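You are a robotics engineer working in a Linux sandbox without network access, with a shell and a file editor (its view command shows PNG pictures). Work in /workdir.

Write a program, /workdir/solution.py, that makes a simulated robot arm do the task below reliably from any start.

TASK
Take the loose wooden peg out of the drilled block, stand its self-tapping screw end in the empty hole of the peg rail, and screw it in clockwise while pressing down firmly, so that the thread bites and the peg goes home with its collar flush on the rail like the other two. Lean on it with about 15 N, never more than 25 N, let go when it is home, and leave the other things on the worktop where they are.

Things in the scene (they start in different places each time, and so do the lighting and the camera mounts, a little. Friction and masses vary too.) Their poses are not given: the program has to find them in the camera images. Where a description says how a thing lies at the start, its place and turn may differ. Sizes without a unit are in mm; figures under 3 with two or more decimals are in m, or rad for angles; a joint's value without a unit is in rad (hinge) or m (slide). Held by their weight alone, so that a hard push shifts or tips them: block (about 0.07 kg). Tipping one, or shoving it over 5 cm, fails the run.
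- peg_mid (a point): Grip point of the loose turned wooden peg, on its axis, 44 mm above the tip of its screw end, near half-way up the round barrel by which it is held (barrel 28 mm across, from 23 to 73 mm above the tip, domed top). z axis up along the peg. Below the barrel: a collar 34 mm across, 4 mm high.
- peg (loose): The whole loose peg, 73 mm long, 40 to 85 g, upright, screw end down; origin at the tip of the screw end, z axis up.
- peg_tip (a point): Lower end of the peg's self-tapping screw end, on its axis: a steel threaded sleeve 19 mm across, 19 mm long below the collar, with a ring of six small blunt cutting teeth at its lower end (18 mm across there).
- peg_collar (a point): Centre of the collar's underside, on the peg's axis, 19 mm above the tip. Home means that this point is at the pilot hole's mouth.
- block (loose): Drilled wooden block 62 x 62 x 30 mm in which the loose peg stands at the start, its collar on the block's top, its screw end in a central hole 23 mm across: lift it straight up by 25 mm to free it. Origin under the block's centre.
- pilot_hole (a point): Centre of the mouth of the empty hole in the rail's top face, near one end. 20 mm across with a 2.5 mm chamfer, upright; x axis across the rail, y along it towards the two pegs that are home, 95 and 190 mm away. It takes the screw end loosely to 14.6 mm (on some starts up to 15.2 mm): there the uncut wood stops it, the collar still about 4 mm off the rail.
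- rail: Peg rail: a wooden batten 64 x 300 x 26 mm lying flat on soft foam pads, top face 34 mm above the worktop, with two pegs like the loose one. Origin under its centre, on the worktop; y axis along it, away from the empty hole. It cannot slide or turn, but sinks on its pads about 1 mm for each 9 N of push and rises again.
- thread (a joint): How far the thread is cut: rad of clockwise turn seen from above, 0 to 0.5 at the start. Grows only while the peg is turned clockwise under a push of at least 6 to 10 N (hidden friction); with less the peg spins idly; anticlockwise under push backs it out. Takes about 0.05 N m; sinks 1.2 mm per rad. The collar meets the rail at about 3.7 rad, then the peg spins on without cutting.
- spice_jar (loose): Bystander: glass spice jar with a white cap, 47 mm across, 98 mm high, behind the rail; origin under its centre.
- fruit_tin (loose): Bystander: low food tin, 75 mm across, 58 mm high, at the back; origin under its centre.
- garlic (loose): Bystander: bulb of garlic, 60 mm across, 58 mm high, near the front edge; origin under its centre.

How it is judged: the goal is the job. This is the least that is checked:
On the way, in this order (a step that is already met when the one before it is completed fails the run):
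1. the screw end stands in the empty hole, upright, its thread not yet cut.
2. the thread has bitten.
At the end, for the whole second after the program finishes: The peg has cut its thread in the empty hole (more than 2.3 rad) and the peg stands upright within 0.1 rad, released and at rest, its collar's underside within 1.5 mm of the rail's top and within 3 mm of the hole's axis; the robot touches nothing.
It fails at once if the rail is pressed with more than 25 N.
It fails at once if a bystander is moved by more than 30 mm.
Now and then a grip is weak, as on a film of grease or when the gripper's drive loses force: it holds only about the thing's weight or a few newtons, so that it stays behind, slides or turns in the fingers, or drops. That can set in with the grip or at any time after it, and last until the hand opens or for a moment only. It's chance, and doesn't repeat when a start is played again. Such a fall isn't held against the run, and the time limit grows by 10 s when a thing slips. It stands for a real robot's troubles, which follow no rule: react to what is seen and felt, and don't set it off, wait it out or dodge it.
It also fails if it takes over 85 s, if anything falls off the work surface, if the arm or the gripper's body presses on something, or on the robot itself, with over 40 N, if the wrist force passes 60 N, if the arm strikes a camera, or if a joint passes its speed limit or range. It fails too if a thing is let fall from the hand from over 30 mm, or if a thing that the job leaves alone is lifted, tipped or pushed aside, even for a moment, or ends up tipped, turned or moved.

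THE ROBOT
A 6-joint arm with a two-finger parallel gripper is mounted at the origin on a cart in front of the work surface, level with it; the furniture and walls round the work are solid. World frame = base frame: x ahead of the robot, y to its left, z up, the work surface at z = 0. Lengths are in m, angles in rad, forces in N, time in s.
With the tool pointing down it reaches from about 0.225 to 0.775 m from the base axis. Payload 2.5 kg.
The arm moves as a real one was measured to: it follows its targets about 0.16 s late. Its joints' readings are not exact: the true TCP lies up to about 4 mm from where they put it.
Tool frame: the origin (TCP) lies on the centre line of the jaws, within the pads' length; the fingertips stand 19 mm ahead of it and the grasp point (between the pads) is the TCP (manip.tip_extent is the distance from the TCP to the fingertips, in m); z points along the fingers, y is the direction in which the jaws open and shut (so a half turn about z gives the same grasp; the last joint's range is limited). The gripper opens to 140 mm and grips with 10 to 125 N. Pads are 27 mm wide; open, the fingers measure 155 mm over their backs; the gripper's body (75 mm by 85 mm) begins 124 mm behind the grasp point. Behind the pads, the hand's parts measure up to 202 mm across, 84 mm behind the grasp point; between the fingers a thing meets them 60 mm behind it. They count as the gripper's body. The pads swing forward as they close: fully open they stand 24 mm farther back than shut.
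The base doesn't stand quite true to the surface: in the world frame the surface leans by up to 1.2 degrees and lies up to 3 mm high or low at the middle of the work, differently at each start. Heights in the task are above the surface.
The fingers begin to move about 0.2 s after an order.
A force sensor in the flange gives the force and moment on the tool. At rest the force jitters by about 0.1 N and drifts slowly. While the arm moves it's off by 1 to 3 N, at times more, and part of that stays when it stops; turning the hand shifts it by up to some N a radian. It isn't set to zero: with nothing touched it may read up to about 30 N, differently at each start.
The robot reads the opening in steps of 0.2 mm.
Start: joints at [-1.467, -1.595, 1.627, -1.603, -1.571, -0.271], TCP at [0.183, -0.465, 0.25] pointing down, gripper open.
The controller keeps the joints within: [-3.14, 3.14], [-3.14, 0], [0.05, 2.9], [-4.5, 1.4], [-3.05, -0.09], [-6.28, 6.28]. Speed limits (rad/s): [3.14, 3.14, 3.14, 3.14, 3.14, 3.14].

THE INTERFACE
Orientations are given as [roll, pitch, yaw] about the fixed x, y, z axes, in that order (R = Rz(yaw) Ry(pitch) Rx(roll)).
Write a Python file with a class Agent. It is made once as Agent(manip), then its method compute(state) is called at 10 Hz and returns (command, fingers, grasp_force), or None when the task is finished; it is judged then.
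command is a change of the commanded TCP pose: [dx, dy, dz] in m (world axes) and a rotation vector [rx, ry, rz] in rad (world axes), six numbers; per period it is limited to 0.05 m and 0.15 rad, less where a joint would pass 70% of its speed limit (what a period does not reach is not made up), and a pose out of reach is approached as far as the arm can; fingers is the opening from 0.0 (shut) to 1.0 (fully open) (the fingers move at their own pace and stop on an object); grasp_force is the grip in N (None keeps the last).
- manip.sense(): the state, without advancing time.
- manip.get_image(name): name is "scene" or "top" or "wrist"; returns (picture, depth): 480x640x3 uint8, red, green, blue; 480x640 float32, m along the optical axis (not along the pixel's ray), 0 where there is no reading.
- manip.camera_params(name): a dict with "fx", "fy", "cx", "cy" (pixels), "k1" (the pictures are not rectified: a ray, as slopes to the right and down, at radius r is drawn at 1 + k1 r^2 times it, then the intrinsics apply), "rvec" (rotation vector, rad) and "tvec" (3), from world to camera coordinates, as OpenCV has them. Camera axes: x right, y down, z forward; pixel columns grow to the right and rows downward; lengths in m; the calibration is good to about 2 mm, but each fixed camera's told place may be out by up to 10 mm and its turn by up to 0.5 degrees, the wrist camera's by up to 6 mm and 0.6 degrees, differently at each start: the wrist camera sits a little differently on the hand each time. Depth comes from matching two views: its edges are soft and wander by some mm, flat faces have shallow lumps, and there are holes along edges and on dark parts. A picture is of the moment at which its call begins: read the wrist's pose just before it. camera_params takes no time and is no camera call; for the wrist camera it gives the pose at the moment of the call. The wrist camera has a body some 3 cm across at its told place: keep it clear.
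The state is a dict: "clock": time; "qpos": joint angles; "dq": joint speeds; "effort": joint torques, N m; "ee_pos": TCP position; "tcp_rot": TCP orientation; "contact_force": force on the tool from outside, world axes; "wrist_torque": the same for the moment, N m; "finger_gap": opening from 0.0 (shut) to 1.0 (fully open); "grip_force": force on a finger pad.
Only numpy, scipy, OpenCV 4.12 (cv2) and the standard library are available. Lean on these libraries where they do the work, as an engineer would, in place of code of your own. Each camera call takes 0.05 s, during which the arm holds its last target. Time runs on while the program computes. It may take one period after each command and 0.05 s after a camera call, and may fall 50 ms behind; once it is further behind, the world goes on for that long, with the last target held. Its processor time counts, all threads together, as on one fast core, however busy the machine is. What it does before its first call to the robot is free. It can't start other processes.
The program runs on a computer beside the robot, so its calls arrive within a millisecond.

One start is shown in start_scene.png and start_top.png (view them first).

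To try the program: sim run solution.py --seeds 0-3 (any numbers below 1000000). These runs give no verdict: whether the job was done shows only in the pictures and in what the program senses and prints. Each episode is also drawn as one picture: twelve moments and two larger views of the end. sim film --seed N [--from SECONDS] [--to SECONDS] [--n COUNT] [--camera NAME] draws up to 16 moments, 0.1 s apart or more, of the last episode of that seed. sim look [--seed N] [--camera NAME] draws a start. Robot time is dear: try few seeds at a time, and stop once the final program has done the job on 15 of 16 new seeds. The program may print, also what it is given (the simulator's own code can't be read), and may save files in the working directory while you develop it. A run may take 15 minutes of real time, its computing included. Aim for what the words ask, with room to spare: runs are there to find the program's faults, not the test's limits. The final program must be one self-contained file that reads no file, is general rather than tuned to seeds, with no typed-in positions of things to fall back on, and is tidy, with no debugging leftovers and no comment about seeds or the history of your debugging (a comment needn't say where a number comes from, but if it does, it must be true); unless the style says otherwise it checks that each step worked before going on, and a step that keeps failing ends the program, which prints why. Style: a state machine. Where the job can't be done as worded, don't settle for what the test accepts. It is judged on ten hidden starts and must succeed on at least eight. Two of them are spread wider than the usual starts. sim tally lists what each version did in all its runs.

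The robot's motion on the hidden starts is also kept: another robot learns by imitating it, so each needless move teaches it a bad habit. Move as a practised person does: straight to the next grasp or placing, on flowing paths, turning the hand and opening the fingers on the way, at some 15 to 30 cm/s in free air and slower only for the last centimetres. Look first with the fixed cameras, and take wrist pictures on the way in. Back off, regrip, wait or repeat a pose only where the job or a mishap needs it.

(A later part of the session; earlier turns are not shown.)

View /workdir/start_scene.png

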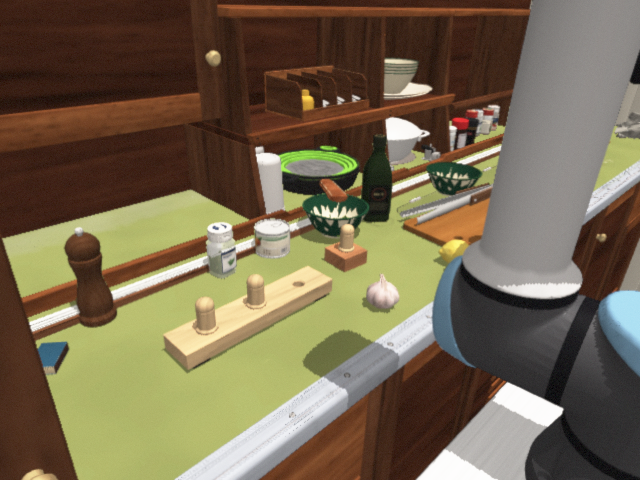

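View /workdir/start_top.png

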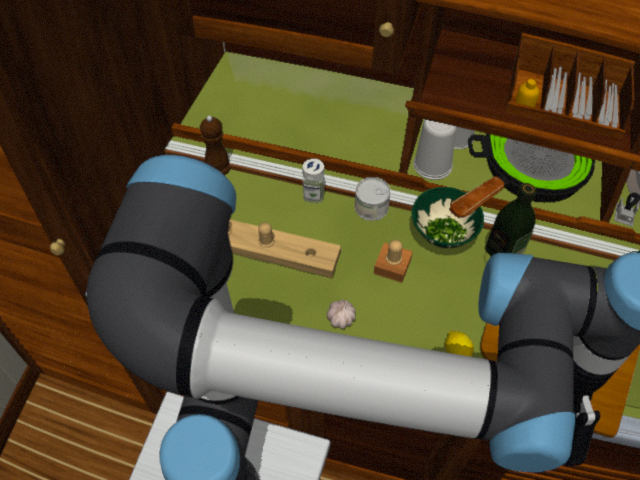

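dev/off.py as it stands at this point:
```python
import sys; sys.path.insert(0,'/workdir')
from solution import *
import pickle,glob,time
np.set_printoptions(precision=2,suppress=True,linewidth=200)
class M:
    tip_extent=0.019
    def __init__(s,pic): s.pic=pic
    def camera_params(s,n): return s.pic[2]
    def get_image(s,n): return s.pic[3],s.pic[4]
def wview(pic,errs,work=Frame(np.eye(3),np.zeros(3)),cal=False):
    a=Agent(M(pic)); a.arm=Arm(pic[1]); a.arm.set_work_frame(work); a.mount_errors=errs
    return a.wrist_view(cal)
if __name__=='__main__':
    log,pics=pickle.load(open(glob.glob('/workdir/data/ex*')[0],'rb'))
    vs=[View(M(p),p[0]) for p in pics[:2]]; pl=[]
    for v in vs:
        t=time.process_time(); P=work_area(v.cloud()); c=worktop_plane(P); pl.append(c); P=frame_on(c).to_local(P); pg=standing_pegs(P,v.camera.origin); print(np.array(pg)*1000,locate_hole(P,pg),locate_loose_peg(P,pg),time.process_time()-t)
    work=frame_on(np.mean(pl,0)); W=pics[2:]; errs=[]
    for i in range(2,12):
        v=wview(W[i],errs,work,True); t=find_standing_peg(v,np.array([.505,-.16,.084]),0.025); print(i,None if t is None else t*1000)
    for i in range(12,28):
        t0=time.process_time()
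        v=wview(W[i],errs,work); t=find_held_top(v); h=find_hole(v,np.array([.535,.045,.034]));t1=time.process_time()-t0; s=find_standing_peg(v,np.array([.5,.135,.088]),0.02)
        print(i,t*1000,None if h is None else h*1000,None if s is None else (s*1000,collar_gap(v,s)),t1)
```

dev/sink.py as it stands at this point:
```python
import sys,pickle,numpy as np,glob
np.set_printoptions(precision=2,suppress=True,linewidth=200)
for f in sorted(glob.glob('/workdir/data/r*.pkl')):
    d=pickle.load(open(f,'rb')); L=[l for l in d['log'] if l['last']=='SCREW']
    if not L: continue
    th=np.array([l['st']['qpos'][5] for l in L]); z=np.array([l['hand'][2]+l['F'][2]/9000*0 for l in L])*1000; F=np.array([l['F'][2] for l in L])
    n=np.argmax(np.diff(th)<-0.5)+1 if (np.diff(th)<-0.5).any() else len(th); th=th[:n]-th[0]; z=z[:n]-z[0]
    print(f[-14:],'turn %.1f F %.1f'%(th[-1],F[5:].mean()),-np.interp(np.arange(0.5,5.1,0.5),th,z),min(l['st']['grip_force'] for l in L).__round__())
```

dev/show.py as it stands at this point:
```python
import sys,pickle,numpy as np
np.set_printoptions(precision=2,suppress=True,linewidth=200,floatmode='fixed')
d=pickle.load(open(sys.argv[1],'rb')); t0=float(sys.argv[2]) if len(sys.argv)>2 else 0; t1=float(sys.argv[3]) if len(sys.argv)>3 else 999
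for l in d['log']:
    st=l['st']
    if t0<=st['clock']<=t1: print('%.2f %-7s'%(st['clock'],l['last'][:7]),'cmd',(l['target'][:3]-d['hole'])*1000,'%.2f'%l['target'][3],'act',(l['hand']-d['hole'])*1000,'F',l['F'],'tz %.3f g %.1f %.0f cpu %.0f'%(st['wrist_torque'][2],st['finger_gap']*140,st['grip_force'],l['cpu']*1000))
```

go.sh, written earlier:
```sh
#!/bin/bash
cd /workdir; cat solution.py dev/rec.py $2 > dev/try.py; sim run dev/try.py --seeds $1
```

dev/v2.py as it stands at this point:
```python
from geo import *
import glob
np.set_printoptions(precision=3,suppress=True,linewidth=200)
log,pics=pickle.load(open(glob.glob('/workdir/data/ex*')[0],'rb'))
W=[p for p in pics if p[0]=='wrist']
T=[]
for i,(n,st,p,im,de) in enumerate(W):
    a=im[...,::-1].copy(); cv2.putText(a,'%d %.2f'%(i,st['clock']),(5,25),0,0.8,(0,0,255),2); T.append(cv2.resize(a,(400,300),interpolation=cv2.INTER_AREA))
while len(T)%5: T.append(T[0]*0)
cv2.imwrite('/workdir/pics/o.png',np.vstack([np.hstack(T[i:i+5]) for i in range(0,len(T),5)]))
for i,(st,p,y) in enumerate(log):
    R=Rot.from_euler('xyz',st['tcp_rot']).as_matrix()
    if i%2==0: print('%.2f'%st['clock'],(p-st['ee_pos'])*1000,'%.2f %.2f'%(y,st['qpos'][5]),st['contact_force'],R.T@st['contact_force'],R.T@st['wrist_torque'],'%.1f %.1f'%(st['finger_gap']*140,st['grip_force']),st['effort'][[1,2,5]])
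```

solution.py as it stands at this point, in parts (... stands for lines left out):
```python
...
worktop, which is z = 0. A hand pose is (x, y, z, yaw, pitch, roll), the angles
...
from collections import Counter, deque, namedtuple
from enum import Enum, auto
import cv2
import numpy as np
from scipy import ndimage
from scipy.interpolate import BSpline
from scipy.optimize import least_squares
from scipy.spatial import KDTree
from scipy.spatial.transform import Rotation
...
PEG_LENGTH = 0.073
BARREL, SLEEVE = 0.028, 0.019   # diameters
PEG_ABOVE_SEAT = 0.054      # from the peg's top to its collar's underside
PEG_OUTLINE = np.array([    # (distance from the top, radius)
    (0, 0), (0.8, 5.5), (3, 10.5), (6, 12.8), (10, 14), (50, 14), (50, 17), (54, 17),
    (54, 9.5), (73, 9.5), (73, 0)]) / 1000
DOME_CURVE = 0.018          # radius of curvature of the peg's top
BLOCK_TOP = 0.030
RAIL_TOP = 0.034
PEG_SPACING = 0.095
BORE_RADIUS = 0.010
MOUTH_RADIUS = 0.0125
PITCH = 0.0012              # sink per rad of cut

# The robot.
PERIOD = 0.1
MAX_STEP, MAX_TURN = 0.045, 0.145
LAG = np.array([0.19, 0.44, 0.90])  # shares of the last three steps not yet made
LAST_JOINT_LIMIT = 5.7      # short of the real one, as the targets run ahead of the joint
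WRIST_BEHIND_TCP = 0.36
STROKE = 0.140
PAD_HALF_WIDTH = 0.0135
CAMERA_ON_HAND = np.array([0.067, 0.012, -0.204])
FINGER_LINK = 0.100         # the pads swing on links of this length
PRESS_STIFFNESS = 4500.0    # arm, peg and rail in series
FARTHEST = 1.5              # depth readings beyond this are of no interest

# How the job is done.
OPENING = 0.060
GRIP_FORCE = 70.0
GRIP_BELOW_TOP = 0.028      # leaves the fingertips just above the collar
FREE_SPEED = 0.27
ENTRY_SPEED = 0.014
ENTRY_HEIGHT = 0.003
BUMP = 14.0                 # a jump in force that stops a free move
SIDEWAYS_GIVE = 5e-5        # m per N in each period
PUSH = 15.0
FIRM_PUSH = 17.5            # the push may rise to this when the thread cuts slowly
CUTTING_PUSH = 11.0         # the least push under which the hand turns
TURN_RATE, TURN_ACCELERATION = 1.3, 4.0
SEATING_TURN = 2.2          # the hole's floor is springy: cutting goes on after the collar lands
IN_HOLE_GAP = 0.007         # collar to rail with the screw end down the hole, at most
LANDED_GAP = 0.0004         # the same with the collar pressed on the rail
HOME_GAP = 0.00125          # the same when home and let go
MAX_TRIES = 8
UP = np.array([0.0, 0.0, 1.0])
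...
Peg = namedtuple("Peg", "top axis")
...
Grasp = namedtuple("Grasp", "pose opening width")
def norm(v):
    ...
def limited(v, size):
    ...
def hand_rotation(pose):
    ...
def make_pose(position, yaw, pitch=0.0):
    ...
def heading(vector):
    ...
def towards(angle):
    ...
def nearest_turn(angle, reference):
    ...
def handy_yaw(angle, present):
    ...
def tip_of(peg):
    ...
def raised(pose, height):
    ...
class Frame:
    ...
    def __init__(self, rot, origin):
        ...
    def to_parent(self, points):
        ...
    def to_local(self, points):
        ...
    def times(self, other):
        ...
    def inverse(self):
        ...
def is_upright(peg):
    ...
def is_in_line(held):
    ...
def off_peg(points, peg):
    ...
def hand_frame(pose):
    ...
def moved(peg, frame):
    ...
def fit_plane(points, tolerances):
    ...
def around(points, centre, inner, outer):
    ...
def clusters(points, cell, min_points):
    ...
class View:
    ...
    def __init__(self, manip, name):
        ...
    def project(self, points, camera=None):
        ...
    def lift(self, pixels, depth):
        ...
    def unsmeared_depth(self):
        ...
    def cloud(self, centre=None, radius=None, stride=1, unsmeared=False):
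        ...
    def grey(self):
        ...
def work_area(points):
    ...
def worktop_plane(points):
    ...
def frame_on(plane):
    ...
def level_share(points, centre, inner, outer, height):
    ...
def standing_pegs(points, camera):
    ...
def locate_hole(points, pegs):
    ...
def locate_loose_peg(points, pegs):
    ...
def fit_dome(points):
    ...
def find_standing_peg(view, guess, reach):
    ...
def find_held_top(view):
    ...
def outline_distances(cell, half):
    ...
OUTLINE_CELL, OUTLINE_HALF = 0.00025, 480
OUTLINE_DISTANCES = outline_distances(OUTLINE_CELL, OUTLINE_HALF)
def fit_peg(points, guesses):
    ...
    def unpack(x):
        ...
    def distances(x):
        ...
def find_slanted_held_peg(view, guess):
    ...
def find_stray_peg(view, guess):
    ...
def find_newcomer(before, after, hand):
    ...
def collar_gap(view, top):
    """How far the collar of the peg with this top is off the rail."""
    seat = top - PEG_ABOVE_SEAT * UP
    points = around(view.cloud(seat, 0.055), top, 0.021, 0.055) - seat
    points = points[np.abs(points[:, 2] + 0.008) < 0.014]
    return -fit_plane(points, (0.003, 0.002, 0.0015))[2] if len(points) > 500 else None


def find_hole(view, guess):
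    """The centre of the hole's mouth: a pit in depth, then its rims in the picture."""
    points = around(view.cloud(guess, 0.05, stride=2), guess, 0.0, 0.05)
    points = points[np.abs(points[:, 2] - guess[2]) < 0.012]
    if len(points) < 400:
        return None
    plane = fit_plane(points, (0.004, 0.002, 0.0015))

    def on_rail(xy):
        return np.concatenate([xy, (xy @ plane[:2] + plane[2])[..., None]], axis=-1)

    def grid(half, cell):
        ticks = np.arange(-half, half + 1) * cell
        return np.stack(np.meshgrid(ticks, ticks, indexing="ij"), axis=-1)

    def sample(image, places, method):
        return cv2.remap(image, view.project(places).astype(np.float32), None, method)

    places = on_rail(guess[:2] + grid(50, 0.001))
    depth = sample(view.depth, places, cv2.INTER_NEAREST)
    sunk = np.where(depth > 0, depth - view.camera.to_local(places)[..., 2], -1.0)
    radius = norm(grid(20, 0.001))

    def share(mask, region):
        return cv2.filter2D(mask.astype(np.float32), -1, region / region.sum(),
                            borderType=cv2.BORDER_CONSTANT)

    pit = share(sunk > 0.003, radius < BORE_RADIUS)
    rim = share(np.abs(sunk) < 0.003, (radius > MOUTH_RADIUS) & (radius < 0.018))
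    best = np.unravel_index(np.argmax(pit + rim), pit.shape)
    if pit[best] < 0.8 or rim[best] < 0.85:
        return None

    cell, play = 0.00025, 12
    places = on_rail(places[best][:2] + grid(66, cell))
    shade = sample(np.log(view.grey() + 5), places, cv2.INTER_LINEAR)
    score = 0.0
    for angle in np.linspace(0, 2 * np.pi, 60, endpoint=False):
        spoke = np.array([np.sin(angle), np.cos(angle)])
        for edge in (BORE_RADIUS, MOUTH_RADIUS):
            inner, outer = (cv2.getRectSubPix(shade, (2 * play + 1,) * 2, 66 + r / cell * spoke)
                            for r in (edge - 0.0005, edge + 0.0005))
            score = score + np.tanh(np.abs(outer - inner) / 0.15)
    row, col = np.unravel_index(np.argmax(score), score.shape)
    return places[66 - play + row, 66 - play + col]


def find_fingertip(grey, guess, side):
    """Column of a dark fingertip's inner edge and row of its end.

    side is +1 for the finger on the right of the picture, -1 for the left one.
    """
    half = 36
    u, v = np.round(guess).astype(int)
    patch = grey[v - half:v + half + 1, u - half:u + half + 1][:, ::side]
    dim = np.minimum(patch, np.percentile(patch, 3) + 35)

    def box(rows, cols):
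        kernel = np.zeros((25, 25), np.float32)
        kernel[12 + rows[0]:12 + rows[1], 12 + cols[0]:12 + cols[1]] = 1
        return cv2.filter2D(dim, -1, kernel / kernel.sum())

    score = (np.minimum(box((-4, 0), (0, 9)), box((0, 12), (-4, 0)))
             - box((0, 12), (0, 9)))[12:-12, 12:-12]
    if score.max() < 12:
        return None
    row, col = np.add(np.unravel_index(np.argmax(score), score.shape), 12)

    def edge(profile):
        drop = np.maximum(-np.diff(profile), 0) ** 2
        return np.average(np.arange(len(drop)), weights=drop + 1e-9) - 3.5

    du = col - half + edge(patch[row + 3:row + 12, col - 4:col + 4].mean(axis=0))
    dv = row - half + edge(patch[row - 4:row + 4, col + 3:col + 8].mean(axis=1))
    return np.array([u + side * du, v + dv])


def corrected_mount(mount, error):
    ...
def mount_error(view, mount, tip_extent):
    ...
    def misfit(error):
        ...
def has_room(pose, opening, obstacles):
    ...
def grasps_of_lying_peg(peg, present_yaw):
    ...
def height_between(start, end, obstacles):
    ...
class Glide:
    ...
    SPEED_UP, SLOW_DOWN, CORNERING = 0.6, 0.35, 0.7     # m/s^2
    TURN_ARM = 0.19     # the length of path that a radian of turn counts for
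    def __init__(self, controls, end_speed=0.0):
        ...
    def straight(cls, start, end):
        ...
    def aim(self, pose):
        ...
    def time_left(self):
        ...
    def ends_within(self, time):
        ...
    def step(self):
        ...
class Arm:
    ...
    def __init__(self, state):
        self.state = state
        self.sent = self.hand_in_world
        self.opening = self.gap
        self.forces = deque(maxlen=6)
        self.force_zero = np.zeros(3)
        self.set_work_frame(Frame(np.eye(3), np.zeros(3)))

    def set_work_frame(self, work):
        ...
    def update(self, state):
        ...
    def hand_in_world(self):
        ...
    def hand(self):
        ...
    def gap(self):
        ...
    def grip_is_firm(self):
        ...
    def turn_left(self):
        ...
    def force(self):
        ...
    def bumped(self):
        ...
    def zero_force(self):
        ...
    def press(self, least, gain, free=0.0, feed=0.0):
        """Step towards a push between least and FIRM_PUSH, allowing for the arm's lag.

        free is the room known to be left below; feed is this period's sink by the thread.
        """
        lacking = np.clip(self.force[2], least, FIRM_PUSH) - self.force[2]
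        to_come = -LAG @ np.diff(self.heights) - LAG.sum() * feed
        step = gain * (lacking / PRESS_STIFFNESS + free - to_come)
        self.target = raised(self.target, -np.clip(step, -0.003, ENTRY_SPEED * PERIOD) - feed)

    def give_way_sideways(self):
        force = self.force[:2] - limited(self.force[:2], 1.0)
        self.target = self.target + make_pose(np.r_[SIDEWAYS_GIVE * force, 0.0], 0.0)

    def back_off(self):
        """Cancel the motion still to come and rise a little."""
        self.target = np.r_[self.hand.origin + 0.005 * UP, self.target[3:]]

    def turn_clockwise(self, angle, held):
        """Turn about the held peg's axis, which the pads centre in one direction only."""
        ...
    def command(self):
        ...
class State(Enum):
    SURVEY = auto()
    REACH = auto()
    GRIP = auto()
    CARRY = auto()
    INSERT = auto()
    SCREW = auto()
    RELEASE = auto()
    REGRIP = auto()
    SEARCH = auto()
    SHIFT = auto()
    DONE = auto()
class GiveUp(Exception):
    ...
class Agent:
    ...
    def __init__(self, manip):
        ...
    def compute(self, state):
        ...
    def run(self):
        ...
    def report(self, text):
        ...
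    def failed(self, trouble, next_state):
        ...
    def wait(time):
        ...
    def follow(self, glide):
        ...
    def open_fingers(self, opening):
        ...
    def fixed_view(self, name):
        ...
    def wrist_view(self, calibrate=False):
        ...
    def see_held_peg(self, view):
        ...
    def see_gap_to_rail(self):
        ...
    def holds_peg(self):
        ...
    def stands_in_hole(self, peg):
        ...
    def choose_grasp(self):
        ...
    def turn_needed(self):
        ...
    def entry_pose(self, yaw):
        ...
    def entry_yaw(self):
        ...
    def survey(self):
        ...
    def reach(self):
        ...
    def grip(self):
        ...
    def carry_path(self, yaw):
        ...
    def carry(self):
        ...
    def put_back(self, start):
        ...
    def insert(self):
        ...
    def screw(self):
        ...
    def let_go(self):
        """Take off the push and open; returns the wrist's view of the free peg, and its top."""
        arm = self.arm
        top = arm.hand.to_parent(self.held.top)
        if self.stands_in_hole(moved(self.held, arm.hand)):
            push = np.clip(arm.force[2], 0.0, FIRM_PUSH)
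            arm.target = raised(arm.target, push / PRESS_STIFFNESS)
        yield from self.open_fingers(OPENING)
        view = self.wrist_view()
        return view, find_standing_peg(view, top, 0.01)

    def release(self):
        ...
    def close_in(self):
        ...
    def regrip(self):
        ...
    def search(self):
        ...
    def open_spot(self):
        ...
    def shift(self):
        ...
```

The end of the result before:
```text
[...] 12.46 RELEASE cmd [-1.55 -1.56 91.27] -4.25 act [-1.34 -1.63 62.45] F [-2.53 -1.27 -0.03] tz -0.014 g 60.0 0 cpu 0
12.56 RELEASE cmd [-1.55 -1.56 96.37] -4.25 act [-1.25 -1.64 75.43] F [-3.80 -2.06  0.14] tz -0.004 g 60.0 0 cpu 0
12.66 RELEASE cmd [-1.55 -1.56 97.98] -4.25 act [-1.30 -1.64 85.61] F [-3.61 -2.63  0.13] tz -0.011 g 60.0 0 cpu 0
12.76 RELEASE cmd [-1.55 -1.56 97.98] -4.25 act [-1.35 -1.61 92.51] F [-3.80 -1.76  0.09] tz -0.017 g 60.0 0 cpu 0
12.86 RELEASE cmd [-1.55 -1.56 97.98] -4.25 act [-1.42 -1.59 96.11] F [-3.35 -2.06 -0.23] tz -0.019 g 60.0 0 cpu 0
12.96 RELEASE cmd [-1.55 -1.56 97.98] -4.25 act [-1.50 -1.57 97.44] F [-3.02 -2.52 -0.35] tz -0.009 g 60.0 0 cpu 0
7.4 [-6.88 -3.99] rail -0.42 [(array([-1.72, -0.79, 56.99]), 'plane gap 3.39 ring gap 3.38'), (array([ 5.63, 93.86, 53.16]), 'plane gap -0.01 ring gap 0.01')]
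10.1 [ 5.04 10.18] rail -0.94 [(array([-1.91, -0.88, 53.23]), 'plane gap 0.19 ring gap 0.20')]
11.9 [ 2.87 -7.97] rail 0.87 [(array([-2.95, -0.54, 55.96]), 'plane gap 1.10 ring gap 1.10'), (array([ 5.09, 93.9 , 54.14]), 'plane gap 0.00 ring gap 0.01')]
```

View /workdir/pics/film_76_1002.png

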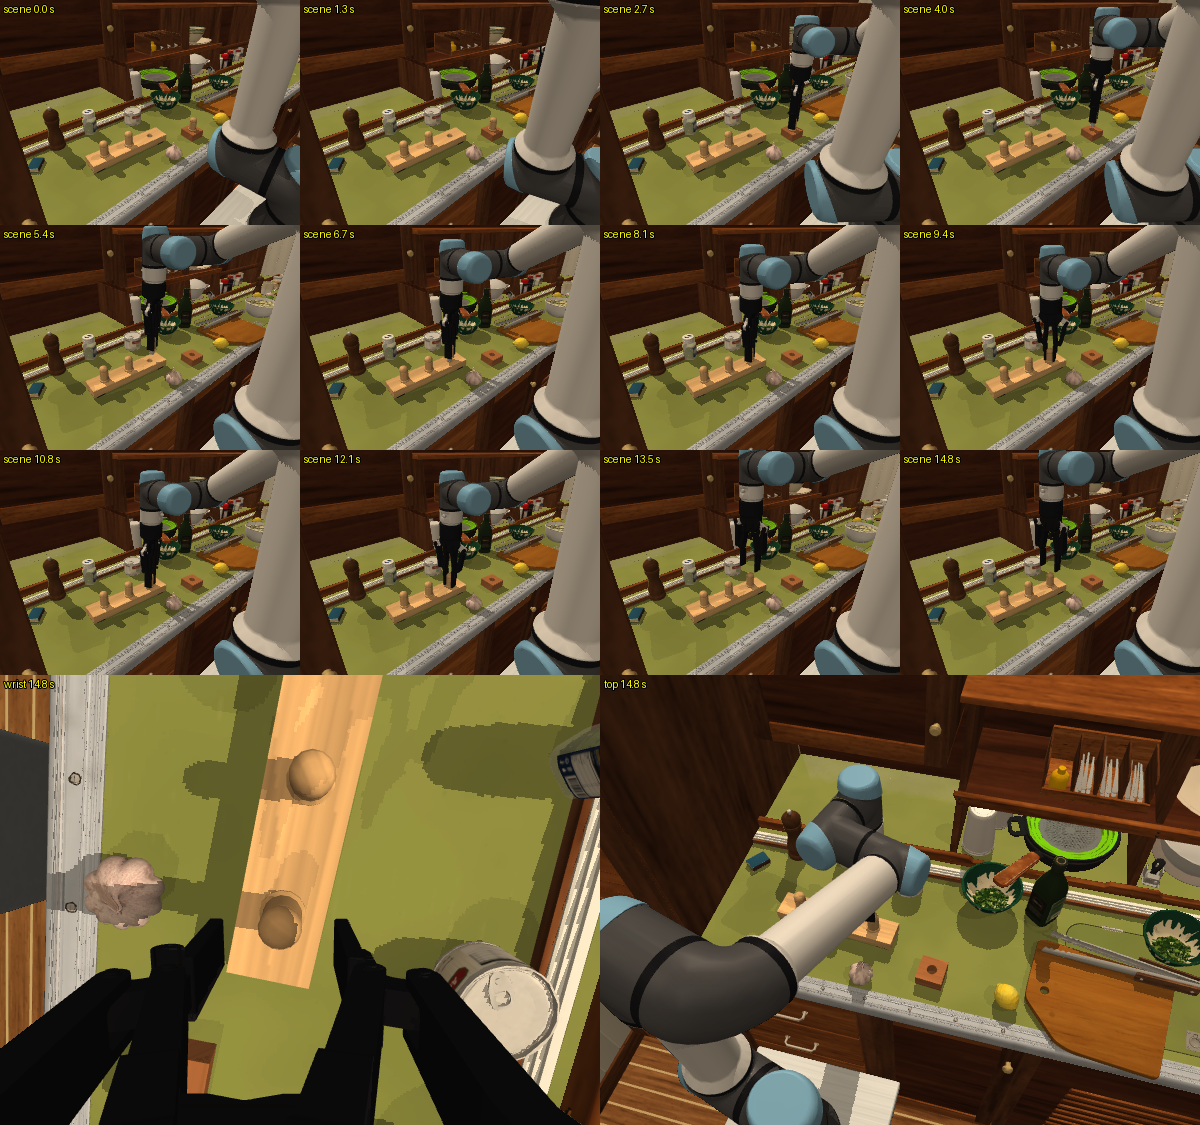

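```bash
cd /workdir/dev; cat > v8.py <<'E'
from off import *
T=[]
for f in sys.argv[1:]:
  d=pickle.load(open(f,'rb')); work=Frame(*d['work']); errs=[]
  W=[p for p in d['pics'] if p[0]=='wrist']
  for p in W[:2]: wview(p,errs,work,True)
  for p in W[2:]:
    v=wview(p,errs,work); h=find_hole(v,d['hole'])
    if h is None: continue
    n=find_standing_peg(v,d['hole']+[0.005,0.094,0.054],0.015)
    print(p[1]['clock'],(h-d['hole'])*1000,(v.hand.origin-h)*1000,find_held_top(v)*1000,None if n is None else (n-h)*1000)
    g=np.arange(-100,101)*0.0002; X=np.stack([*np.meshgrid(h[0]-g,h[1]-g,indexing='ij'),np.full((201,201),h[2])],-1)
    a=cv2.remap(v.colour[...,::-1].copy(),v.project(X).astype(np.float32),None,cv2.INTER_CUBIC); a=cv2.resize(a,None,fx=2,fy=2)
    for r in (100,125):
        for t in np.arange(0,6.28,0.3): cv2.circle(a,(int(201+r*np.cos(t)),int(201+r*np.sin(t))),1,(0,0,255),-1)
    T.append(a); T.append(cv2.resize(v.colour[...,::-1],(536,402)))
cv2.imwrite('/workdir/pics/o.png',np.hstack(T))
E
python3 v8.py ../data/r219440897.pkl
```

View /workdir/pics/o.png

```text
4.3583 [ 0.  0. -0.] [-49.4  -84.77  83.05] [  0.95  -0.23 -28.02] [ 5.31 93.53 53.76]
```

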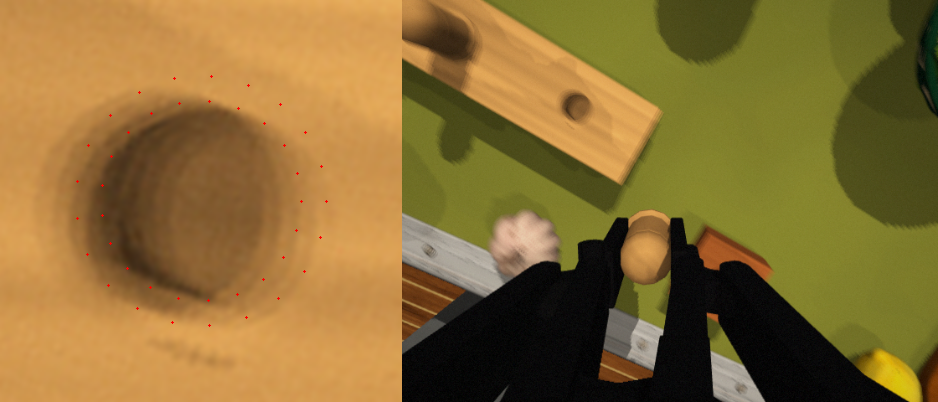

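```bash
cd /workdir; cp solution.py dev/v2_solution.py; python3 - <<'E'
s=open('solution.py').read()
i=s.index("def find_hole"); j=s.index("def find_fingertip")
s=s[:i]+'''def find_hole(view, guess):
    """The centre of the hole's mouth, as a pit in depth, which motion does not blur."""
    points = around(view.cloud(guess, 0.05, stride=2), guess, 0.0, 0.05)
    points = points[np.abs(points[:, 2] - guess[2]) < 0.012]
    if len(points) < 400:
        return None
    plane = fit_plane(points, (0.004, 0.002, 0.0015))

    def grid(half, cell):
        ticks = np.arange(-half, half + 1) * cell
        return np.stack(np.meshgrid(ticks, ticks, indexing="ij"), axis=-1)

    def on_rail(xy):
        return np.concatenate([xy, (xy @ plane[:2] + plane[2])[..., None]], axis=-1)

    def seen_beyond(places):
        """How much farther than these places the camera sees; NaN without a reading."""
        pixels = view.project(places).astype(np.float32)
        depth = cv2.remap(view.depth, pixels, None, cv2.INTER_NEAREST)
        return np.where(depth > 0, depth, np.nan) - view.camera.to_local(places)[..., 2]

    def share(mask, region):
        return cv2.filter2D(mask.astype(np.float32), -1, region / region.sum(),
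                            borderType=cv2.BORDER_CONSTANT)

    places = on_rail(guess[:2] + grid(50, 0.001))
    sunk, radius = seen_beyond(places), norm(grid(20, 0.001))
    pit = share(sunk > 0.003, radius < BORE_RADIUS)
    rim = share(np.abs(sunk) < 0.003, (radius > MOUTH_RADIUS) & (radius < 0.018))
    best = np.unravel_index(np.argmax(pit + rim), pit.shape)
    if pit[best] < 0.8 or rim[best] < 0.85:
        return None
    # The middle of the opening at the foot of the chamfer.
    places = on_rail(places[best][:2] + grid(32, 0.0005)) - CHAMFER * UP
    return on_rail(places[seen_beyond(places) > 0.0][:, :2].mean(axis=0))


'''+s[j:]
s=s.replace("MOUTH_RADIUS = 0.0125\n","CHAMFER = 0.0025\n").replace("(radius > MOUTH_RADIUS)","(radius > BORE_RADIUS + CHAMFER)")
open('solution.py','w').write(s)
E
cd dev; cat > v9.py <<'E'
from off import *
import v2_solution as old
log,pics=pickle.load(open(glob.glob('/workdir/data/ex*')[0],'rb')); W=pics[2:]; errs=[]
work=frame_on(np.array([-0.0183,0.003,0.004]))
for i in (5,6): wview(W[i],errs,work,True)
for i in range(17,22):
    v=wview(W[i],errs,work); g=np.array([.535,.045,.034]); a=old.find_hole(v,g); b=find_hole(v,g); print(i,(v.camera.origin-a)*1000,a*1000,(b-a)*1000)
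d=pickle.load(open('../data/r219440897.pkl','rb')); work=Frame(*d['work']); errs=[]
W=[p for p in d['pics'] if p[0]=='wrist']
for p in W[:2]: wview(p,errs,work,True)
v=wview(W[3],errs,work); print((v.camera.origin-d['hole'])*1000,(find_hole(v,d['hole'])-d['hole'])*1000)
E
python3 v9.py
```

```text
17 [  39.77 -178.23  294.25] [531.25  41.75  39.8 ] [-0.15  0.4  -0.  ]
18 [  43.16 -138.82  294.14] [531.25  42.25  39.86] [-0.56  0.42 -0.  ]
19 [ 46.69 -83.86 294.  ] [531.    42.5   39.91] [ 0.39 -0.06 -0.  ]
20 [ 48.65 -26.74 293.86] [530.75  43.    39.93] [-0.02  0.26 -0.  ]
21 [ 48.77  19.4  293.63] [530.75  43.25  40.03] [ 0.04 -0.12  0.  ]
[ 17.18 -65.42 282.42] [-3.02 -1.53  0.03]
```

```bash
cd /workdir; python3 - <<'E'
s=open('solution.py').read()
def sub(a,b,n=1):
    global s
    assert s.count(a)==n,(a,s.count(a)); s=s.replace(a,b)
sub('''    return on_rail(places[seen_beyond(places) > 0.0][:, :2].mean(axis=0))
''','''    hole = on_rail(places[seen_beyond(places) > 0.0][:, :2].mean(axis=0))
    # The rail is level: a slope in the picture is the camera's own tilt, undone about the hand.
    return hole - np.r_[plane[:2], 0.0] * (view.hand.origin - hole)[2]
''')
sub("FARTHEST = 1.5 ","SAG = 7.5e-5                # how far a newton of push bends the arm away from its base\nFARTHEST = 1.5 ")
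sub('''        self.force_zero = np.zeros(3)
''','''        self.force_zero = np.zeros(3)
        self.sag = 0.0
''')
sub('''ENTRY_SPEED * PERIOD) - feed)
''','''ENTRY_SPEED * PERIOD) - feed)
        self.allow_for_sag((self.sag + SAG * np.clip(self.force[2], 0.0, FIRM_PUSH)) / 2)

    def allow_for_sag(self, sag):
        """Draw the target towards the base, so that the push does not bear on the hole's wall."""
        self.target = self.target + make_pose((self.sag - sag) * towards(heading(self.target)), 0.0)
        self.sag = sag

    def take_off_push(self):
        self.target = raised(self.target, np.clip(self.force[2], 0.0, FIRM_PUSH) / PRESS_STIFFNESS)
        self.allow_for_sag(0.0)
''')
sub('''self.target[3:]]

    def turn_clockwise''','''self.target[3:]]
        self.sag = 0.0

    def turn_clockwise''')
sub('''            push = np.clip(arm.force[2], 0.0, FIRM_PUSH)
            arm.target = raised(arm.target, push / PRESS_STIFFNESS)
''','''            arm.take_off_push()
''')
open('solution.py','w').write(s)
E
awk 'length>100{print FILENAME": "FNR}' solution.py; cd dev; rm ../data/r*.pkl; f(){ ./go.sh $1 $2 | awk '/^ +[0-9.]+ s  [A-Z]+$/{printf "%s@%s ",$3,$1;next}{print}'; }; f 1002-1003; f 21;  python3 sink.py; for F in ../data/r*.pkl; do python3 show.py $F | grep -E "INSERT|SCREW" | awk 'NR>3&&NR<30&&NR%2==0 || NR>=30&&NR%5==0'| cut -c1-125; echo; done
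```

```text
seed 1002: ran (13.75 s, 0.1 s of it while the program computed)
  peaks (forces smoothed over 0.04 s; joint_speed as a share of its limit): {'wrist_N': 17.34, 'joint_speed': 0.41}
  printed:
SURVEY@0.0 REACH@0.0 GRIP@2.8 CARRY@3.3 INSERT@5.2 SCREW@7.0 RELEASE@11.1      12.4 s  the peg is home, its collar 1.02 mm off the rail
    /workdir/data/r219653199.pkl
seed 1003: ran (14.02 s, 0.07 s of it while the program computed)
  peaks (forces smoothed over 0.04 s; joint_speed as a share of its limit): {'wrist_N': 15.7, 'joint_speed': 0.41}
  printed:
SURVEY@0.0 REACH@0.0 GRIP@2.9 CARRY@3.4 INSERT@5.4 SCREW@7.4 RELEASE@11.4      12.7 s  the peg is home, its collar 0.98 mm off the rail
    /workdir/data/r219648354.pkl
seed 1002 drawn, picture: /workdir/pics/film_79_1002.png
seed 1003 drawn, picture: /workdir/pics/film_79_1003.png
2 run
seed 21: ran (14.47 s, 0.07 s of it while the program computed)
  peaks (forces smoothed over 0.04 s; joint_speed as a share of its limit): {'wrist_N': 18.87, 'joint_speed': 0.41}
  printed:
SURVEY@0.0 REACH@0.0 GRIP@2.9 CARRY@3.4 INSERT@5.4 SCREW@7.3 RELEASE@11.8      13.2 s  the peg is home, its collar 1.06 mm off the rail
    /workdir/data/r219744086.pkl
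seed 21 drawn, picture: /workdir/pics/film_80_21.png
1 run
r219648354.pkl turn 4.6 F 15.4 [1.16 1.87 2.55 3.13 3.68 3.68 3.67 3.71 3.7  3.7 ] 69
r219653199.pkl turn 4.7 F 16.1 [1.12 1.69 2.27 2.88 3.43 3.71 3.76 3.76 3.74 3.74] 69
r219744086.pkl turn 5.2 F 16.9 [0.97 1.51 2.06 2.62 3.03 3.43 3.73 3.62 3.58 3.69] 69
5.67 INSERT  cmd [-0.09 -0.11 44.86] 1.02 act [-0.17 -0.10 48.62] F [ 0.41 -0.54 -0.15] tz 0.159 g 25.7 68 cpu 0
5.88 INSERT  cmd [-0.12 -0.11 42.39] 1.02 act [-0.15 -0.08 45.57] F [ 0.56 -0.56  0.55] tz 0.138 g 25.7 68 cpu 0
6.08 INSERT  cmd [-0.11 -0.12 39.82] 1.02 act [-0.16 -0.08 42.94] F [ 0.90 -1.05  0.74] tz 0.145 g 25.7 68 cpu 3
6.28 INSERT  cmd [-0.14 -0.12 37.30] 1.02 act [-0.24 -0.01 40.39] F [-0.31 -0.26  0.65] tz 0.166 g 25.7 68 cpu 2
6.47 INSERT  cmd [-0.15 -0.12 34.92] 1.02 act [-0.29  0.03 37.92] F [-0.39  0.18  1.10] tz 0.159 g 25.7 68 cpu 0
6.67 INSERT  cmd [-0.20 -0.12 32.48] 1.02 act [-0.30  0.03 35.45] F [-1.47  0.26  1.25] tz 0.156 g 25.7 68 cpu 0
6.88 INSERT  cmd [-0.20 -0.12 30.03] 1.02 act [-0.33  0.03 33.02] F [-0.74  0.12  1.11] tz 0.155 g 25.7 68 cpu 0
7.08 INSERT  cmd [-0.20 -0.11 27.52] 1.02 act [-0.34  0.03 30.59] F [-1.04  0.57  0.81] tz 0.173 g 25.7 68 cpu 4
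7.28 INSERT  cmd [-0.76 -0.03 27.03] 1.02 act [-0.24  0.03 28.46] F [-3.51  1.30  9.36] tz 0.133 g 25.7 69 cpu 0
7.53 SCREW   cmd [-1.14 -0.02 26.69] 0.90 act [-0.37  0.00 27.71] F [-3.14  0.77 13.34] tz 0.199 g 25.7 69 cpu 0
7.72 SCREW   cmd [-1.21 -0.03 26.07] 0.65 act [-0.48  0.01 27.50] F [-1.16  1.70 12.69] tz 0.233 g 25.7 69 cpu 0
7.92 SCREW   cmd [-1.33 -0.04 25.78] 0.39 act [-0.56 -0.03 27.04] F [-1.07  2.19 14.80] tz 0.254 g 25.7 69 cpu 3
8.12 SCREW   cmd [-1.35 -0.05 25.36] 0.13 act [-0.64 -0.07 26.71] F [-2.93  1.06 14.65] tz 0.287 g 25.7 69 cpu 2
8.32 SCREW   cmd [-1.37 -0.06 25.01] -0.13 act [-0.69 -0.08 26.31] F [-2.50  1.65 14.86] tz 0.295 g 25.7 69 cpu 1
8.82 SCREW   cmd [-1.46 -0.08 24.16] -0.78 act [-0.79 -0.14 25.41] F [-1.26  0.65 15.91] tz 0.290 g 25.7 69 cpu 2
9.32 SCREW   cmd [-1.47 -0.10 23.37] -1.43 act [-0.86 -0.15 24.64] F [-1.06  0.91 15.37] tz 0.147 g 25.7 69 cpu 0
9.82 SCREW   cmd [-1.53 -0.10 23.20] -2.08 act [-0.58 -0.12 24.25] F [ 0.03  1.98 15.95] tz 0.014 g 25.7 69 cpu 83
10.38 SCREW   cmd [-1.54 -0.11 23.20] -2.73 act [-0.53 -0.07 24.27] F [ 1.73  0.53 16.20] tz -0.119 g 25.7 69 cpu 0
10.88 SCREW   cmd [-1.50 -0.13 23.17] -3.38 act [-0.50 -0.06 24.23] F [-0.33  0.56 15.59] tz -0.169 g 25.7 70 cpu 1

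5.50 INSERT  cmd [-0.63 -0.50 42.41] 0.45 act [-0.71 -0.48 46.04] F [-0.36 -0.28 -0.75] tz 0.020 g 25.7 68 cpu 1
5.70 INSERT  cmd [-0.63 -0.50 39.82] 0.45 act [-0.68 -0.49 43.13] F [ 0.09  0.00 -0.78] tz 0.010 g 25.7 68 cpu 2
5.90 INSERT  cmd [-0.70 -0.47 37.85] 0.45 act [-0.65 -0.25 40.60] F [0.41 1.60 0.54] tz 0.014 g 25.7 68 cpu 3
6.10 INSERT  cmd [-0.66 -0.42 35.18] 0.45 act [-0.69 -0.19 38.47] F [0.04 1.30 0.35] tz -0.003 g 25.7 68 cpu 3
6.30 INSERT  cmd [-0.68 -0.34 32.80] 0.45 act [-0.67 -0.13 35.87] F [0.33 2.09 1.03] tz 0.012 g 25.7 68 cpu 0
6.50 INSERT  cmd [-0.66 -0.26 30.24] 0.45 act [-0.67 -0.06 33.46] F [-0.18  1.72  0.53] tz 0.005 g 25.7 68 cpu 0
6.70 INSERT  cmd [-0.71 -0.18 27.93] 0.45 act [-0.67 -0.00 30.91] F [-0.26  1.79  1.50] tz 0.021 g 25.7 68 cpu 0
6.90 INSERT  cmd [-1.33 -0.03 27.74] 0.45 act [-0.52  0.02 29.01] F [-2.98  2.09 10.95] tz -0.003 g 25.7 69 cpu 3
7.15 SCREW   cmd [-1.66  0.05 27.30] 0.33 act [-0.68  0.02 28.53] F [-1.92  1.30 12.70] tz 0.023 g 25.7 69 cpu 2
7.35 SCREW   cmd [-1.79  0.22 26.76] 0.08 act [-0.74  0.05 28.34] F [-0.17  1.63 13.13] tz 0.055 g 25.7 69 cpu 0
7.55 SCREW   cmd [-1.80  0.40 26.22] -0.18 act [-0.83  0.17 27.89] F [-0.49  1.59 13.04] tz 0.067 g 25.7 69 cpu 0
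7.75 SCREW   cmd [-1.90  0.57 25.97] -0.44 act [-0.91  0.28 27.41] F [ 0.67  0.93 15.85] tz 0.034 g 25.7 70 cpu 1
7.95 SCREW   cmd [-1.85  0.72 25.65] -0.70 act [-0.89  0.40 27.14] F [ 0.80 -1.82 15.80] tz 0.047 g 25.7 70 cpu 2
8.15 SCREW   cmd [-1.70  0.84 25.34] -0.96 act [-0.86  0.51 26.86] F [ 2.02 -2.02 15.18] tz 0.036 g 25.7 70 cpu 0
8.65 SCREW   cmd [-1.36  0.97 24.56] -1.61 act [-0.64  0.69 26.07] F [ 0.73 -3.64 16.49] tz -0.000 g 25.7 70 cpu 0
9.15 SCREW   cmd [-1.00  0.81 23.82] -2.26 act [-0.25  0.73 25.35] F [-1.78 -3.86 17.36] tz 0.001 g 25.7 70 cpu 0
9.70 SCREW   cmd [-0.71  0.43 23.84] -2.91 act [ 0.04  0.53 24.92] F [-3.22 -3.91 15.88] tz 0.010 g 25.7 70 cpu 2
10.20 SCREW   cmd [-0.72 -0.02 23.84] -3.56 act [ 0.18  0.28 24.88] F [-4.63 -1.91 15.82] tz 0.014 g 25.7 70 cpu 0
10.70 SCREW   cmd [-0.97 -0.35 23.84] -4.21 act [ 0.12 -0.03 24.88] F [-4.45  2.11 15.01] tz 0.037 g 25.7 70 cpu 0

5.67 INSERT  cmd [ 0.49 -0.09 44.49] 1.12 act [ 0.43 -0.09 48.27] F [ 0.23  0.07 -0.28] tz -0.238 g 25.7 68 cpu 2
5.87 INSERT  cmd [ 0.49 -0.10 41.87] 1.12 act [ 0.45 -0.09 45.22] F [ 0.13 -1.17 -0.14] tz -0.226 g 25.7 68 cpu 0
6.07 INSERT  cmd [ 0.47 -0.14 39.20] 1.12 act [ 0.46 -0.10 42.50] F [-0.75 -0.95  0.02] tz -0.235 g 25.7 68 cpu 0
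6.27 INSERT  cmd [ 0.41 -0.15 36.66] 1.12 act [ 0.37 -0.11 39.84] F [-1.40 -0.70  0.43] tz -0.214 g 25.7 68 cpu 0
6.47 INSERT  cmd [ 0.39 -0.18 34.08] 1.12 act [ 0.31 -0.12 37.27] F [-1.04 -1.01  0.37] tz -0.227 g 25.7 68 cpu 0
6.67 INSERT  cmd [ 0.39 -0.18 31.46] 1.12 act [ 0.29 -0.14 34.67] F [-0.84 -0.67  0.27] tz -0.227 g 25.7 68 cpu 0
6.87 INSERT  cmd [ 0.35 -0.19 28.86] 1.12 act [ 0.26 -0.14 32.06] F [-1.05 -0.08  0.26] tz -0.234 g 25.7 68 cpu 0
7.07 INSERT  cmd [ 0.26 -0.21 26.69] 1.12 act [ 0.26 -0.17 29.52] F [-1.42 -1.00  2.13] tz -0.213 g 25.7 68 cpu 0
7.27 SCREW   cmd [-0.36 -0.19 26.61] 1.08 act [ 0.32 -0.21 27.68] F [-4.06  0.28 11.65] tz -0.230 g 25.7 69 cpu 86
7.52 SCREW   cmd [-0.63 -0.20 26.10] 0.88 act [ 0.17 -0.20 27.36] F [-2.50  0.54 13.23] tz -0.173 g 25.7 69 cpu 0
7.72 SCREW   cmd [-0.72 -0.21 25.67] 0.62 act [ 0.10 -0.28 27.08] F [-1.52  0.74 13.64] tz -0.177 g 25.7 69 cpu 3
7.92 SCREW   cmd [-0.82 -0.23 25.36] 0.36 act [ 0.12 -0.35 26.79] F [-0.15  1.65 15.73] tz -0.138 g 25.7 70 cpu 1
8.12 SCREW   cmd [-0.81 -0.25 24.98] 0.10 act [ 0.12 -0.43 26.51] F [-0.97  1.47 14.29] tz -0.107 g 25.7 70 cpu 0
8.32 SCREW   cmd [-0.89 -0.27 24.69] -0.16 act [ 0.15 -0.54 26.23] F [ 1.10  0.16 16.05] tz -0.021 g 25.7 70 cpu 0
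8.82 SCREW   cmd [-0.92 -0.31 23.91] -0.81 act [ 0.09 -0.67 25.50] F [-0.10 -0.17 16.06] tz 0.114 g 25.7 70 cpu 0
9.32 SCREW   cmd [-1.08 -0.33 23.53] -1.46 act [-0.06 -0.75 24.77] F [ 0.41 -0.38 18.26] tz 0.210 g 25.7 70 cpu 0
9.87 SCREW   cmd [-1.08 -0.32 22.73] -2.11 act [-0.26 -0.68 24.39] F [ 0.33 -0.65 15.77] tz 0.241 g 25.7 70 cpu 3
10.42 SCREW   cmd [-1.19 -0.29 23.05] -2.76 act [-0.38 -0.56 24.00] F [-0.57 -0.81 18.60] tz 0.141 g 25.7 70 cpu 4
10.92 SCREW   cmd [-1.18 -0.34 23.05] -3.41 act [-0.42 -0.52 24.08] F [-1.24 -0.28 17.35] tz 0.054 g 25.7 70 cpu 1
11.42 SCREW   cmd [-1.18 -0.37 22.96] -4.06 act [-0.39 -0.49 24.02] F [-3.02 -0.23 18.23] tz -0.092 g 25.7 70 cpu 1
```

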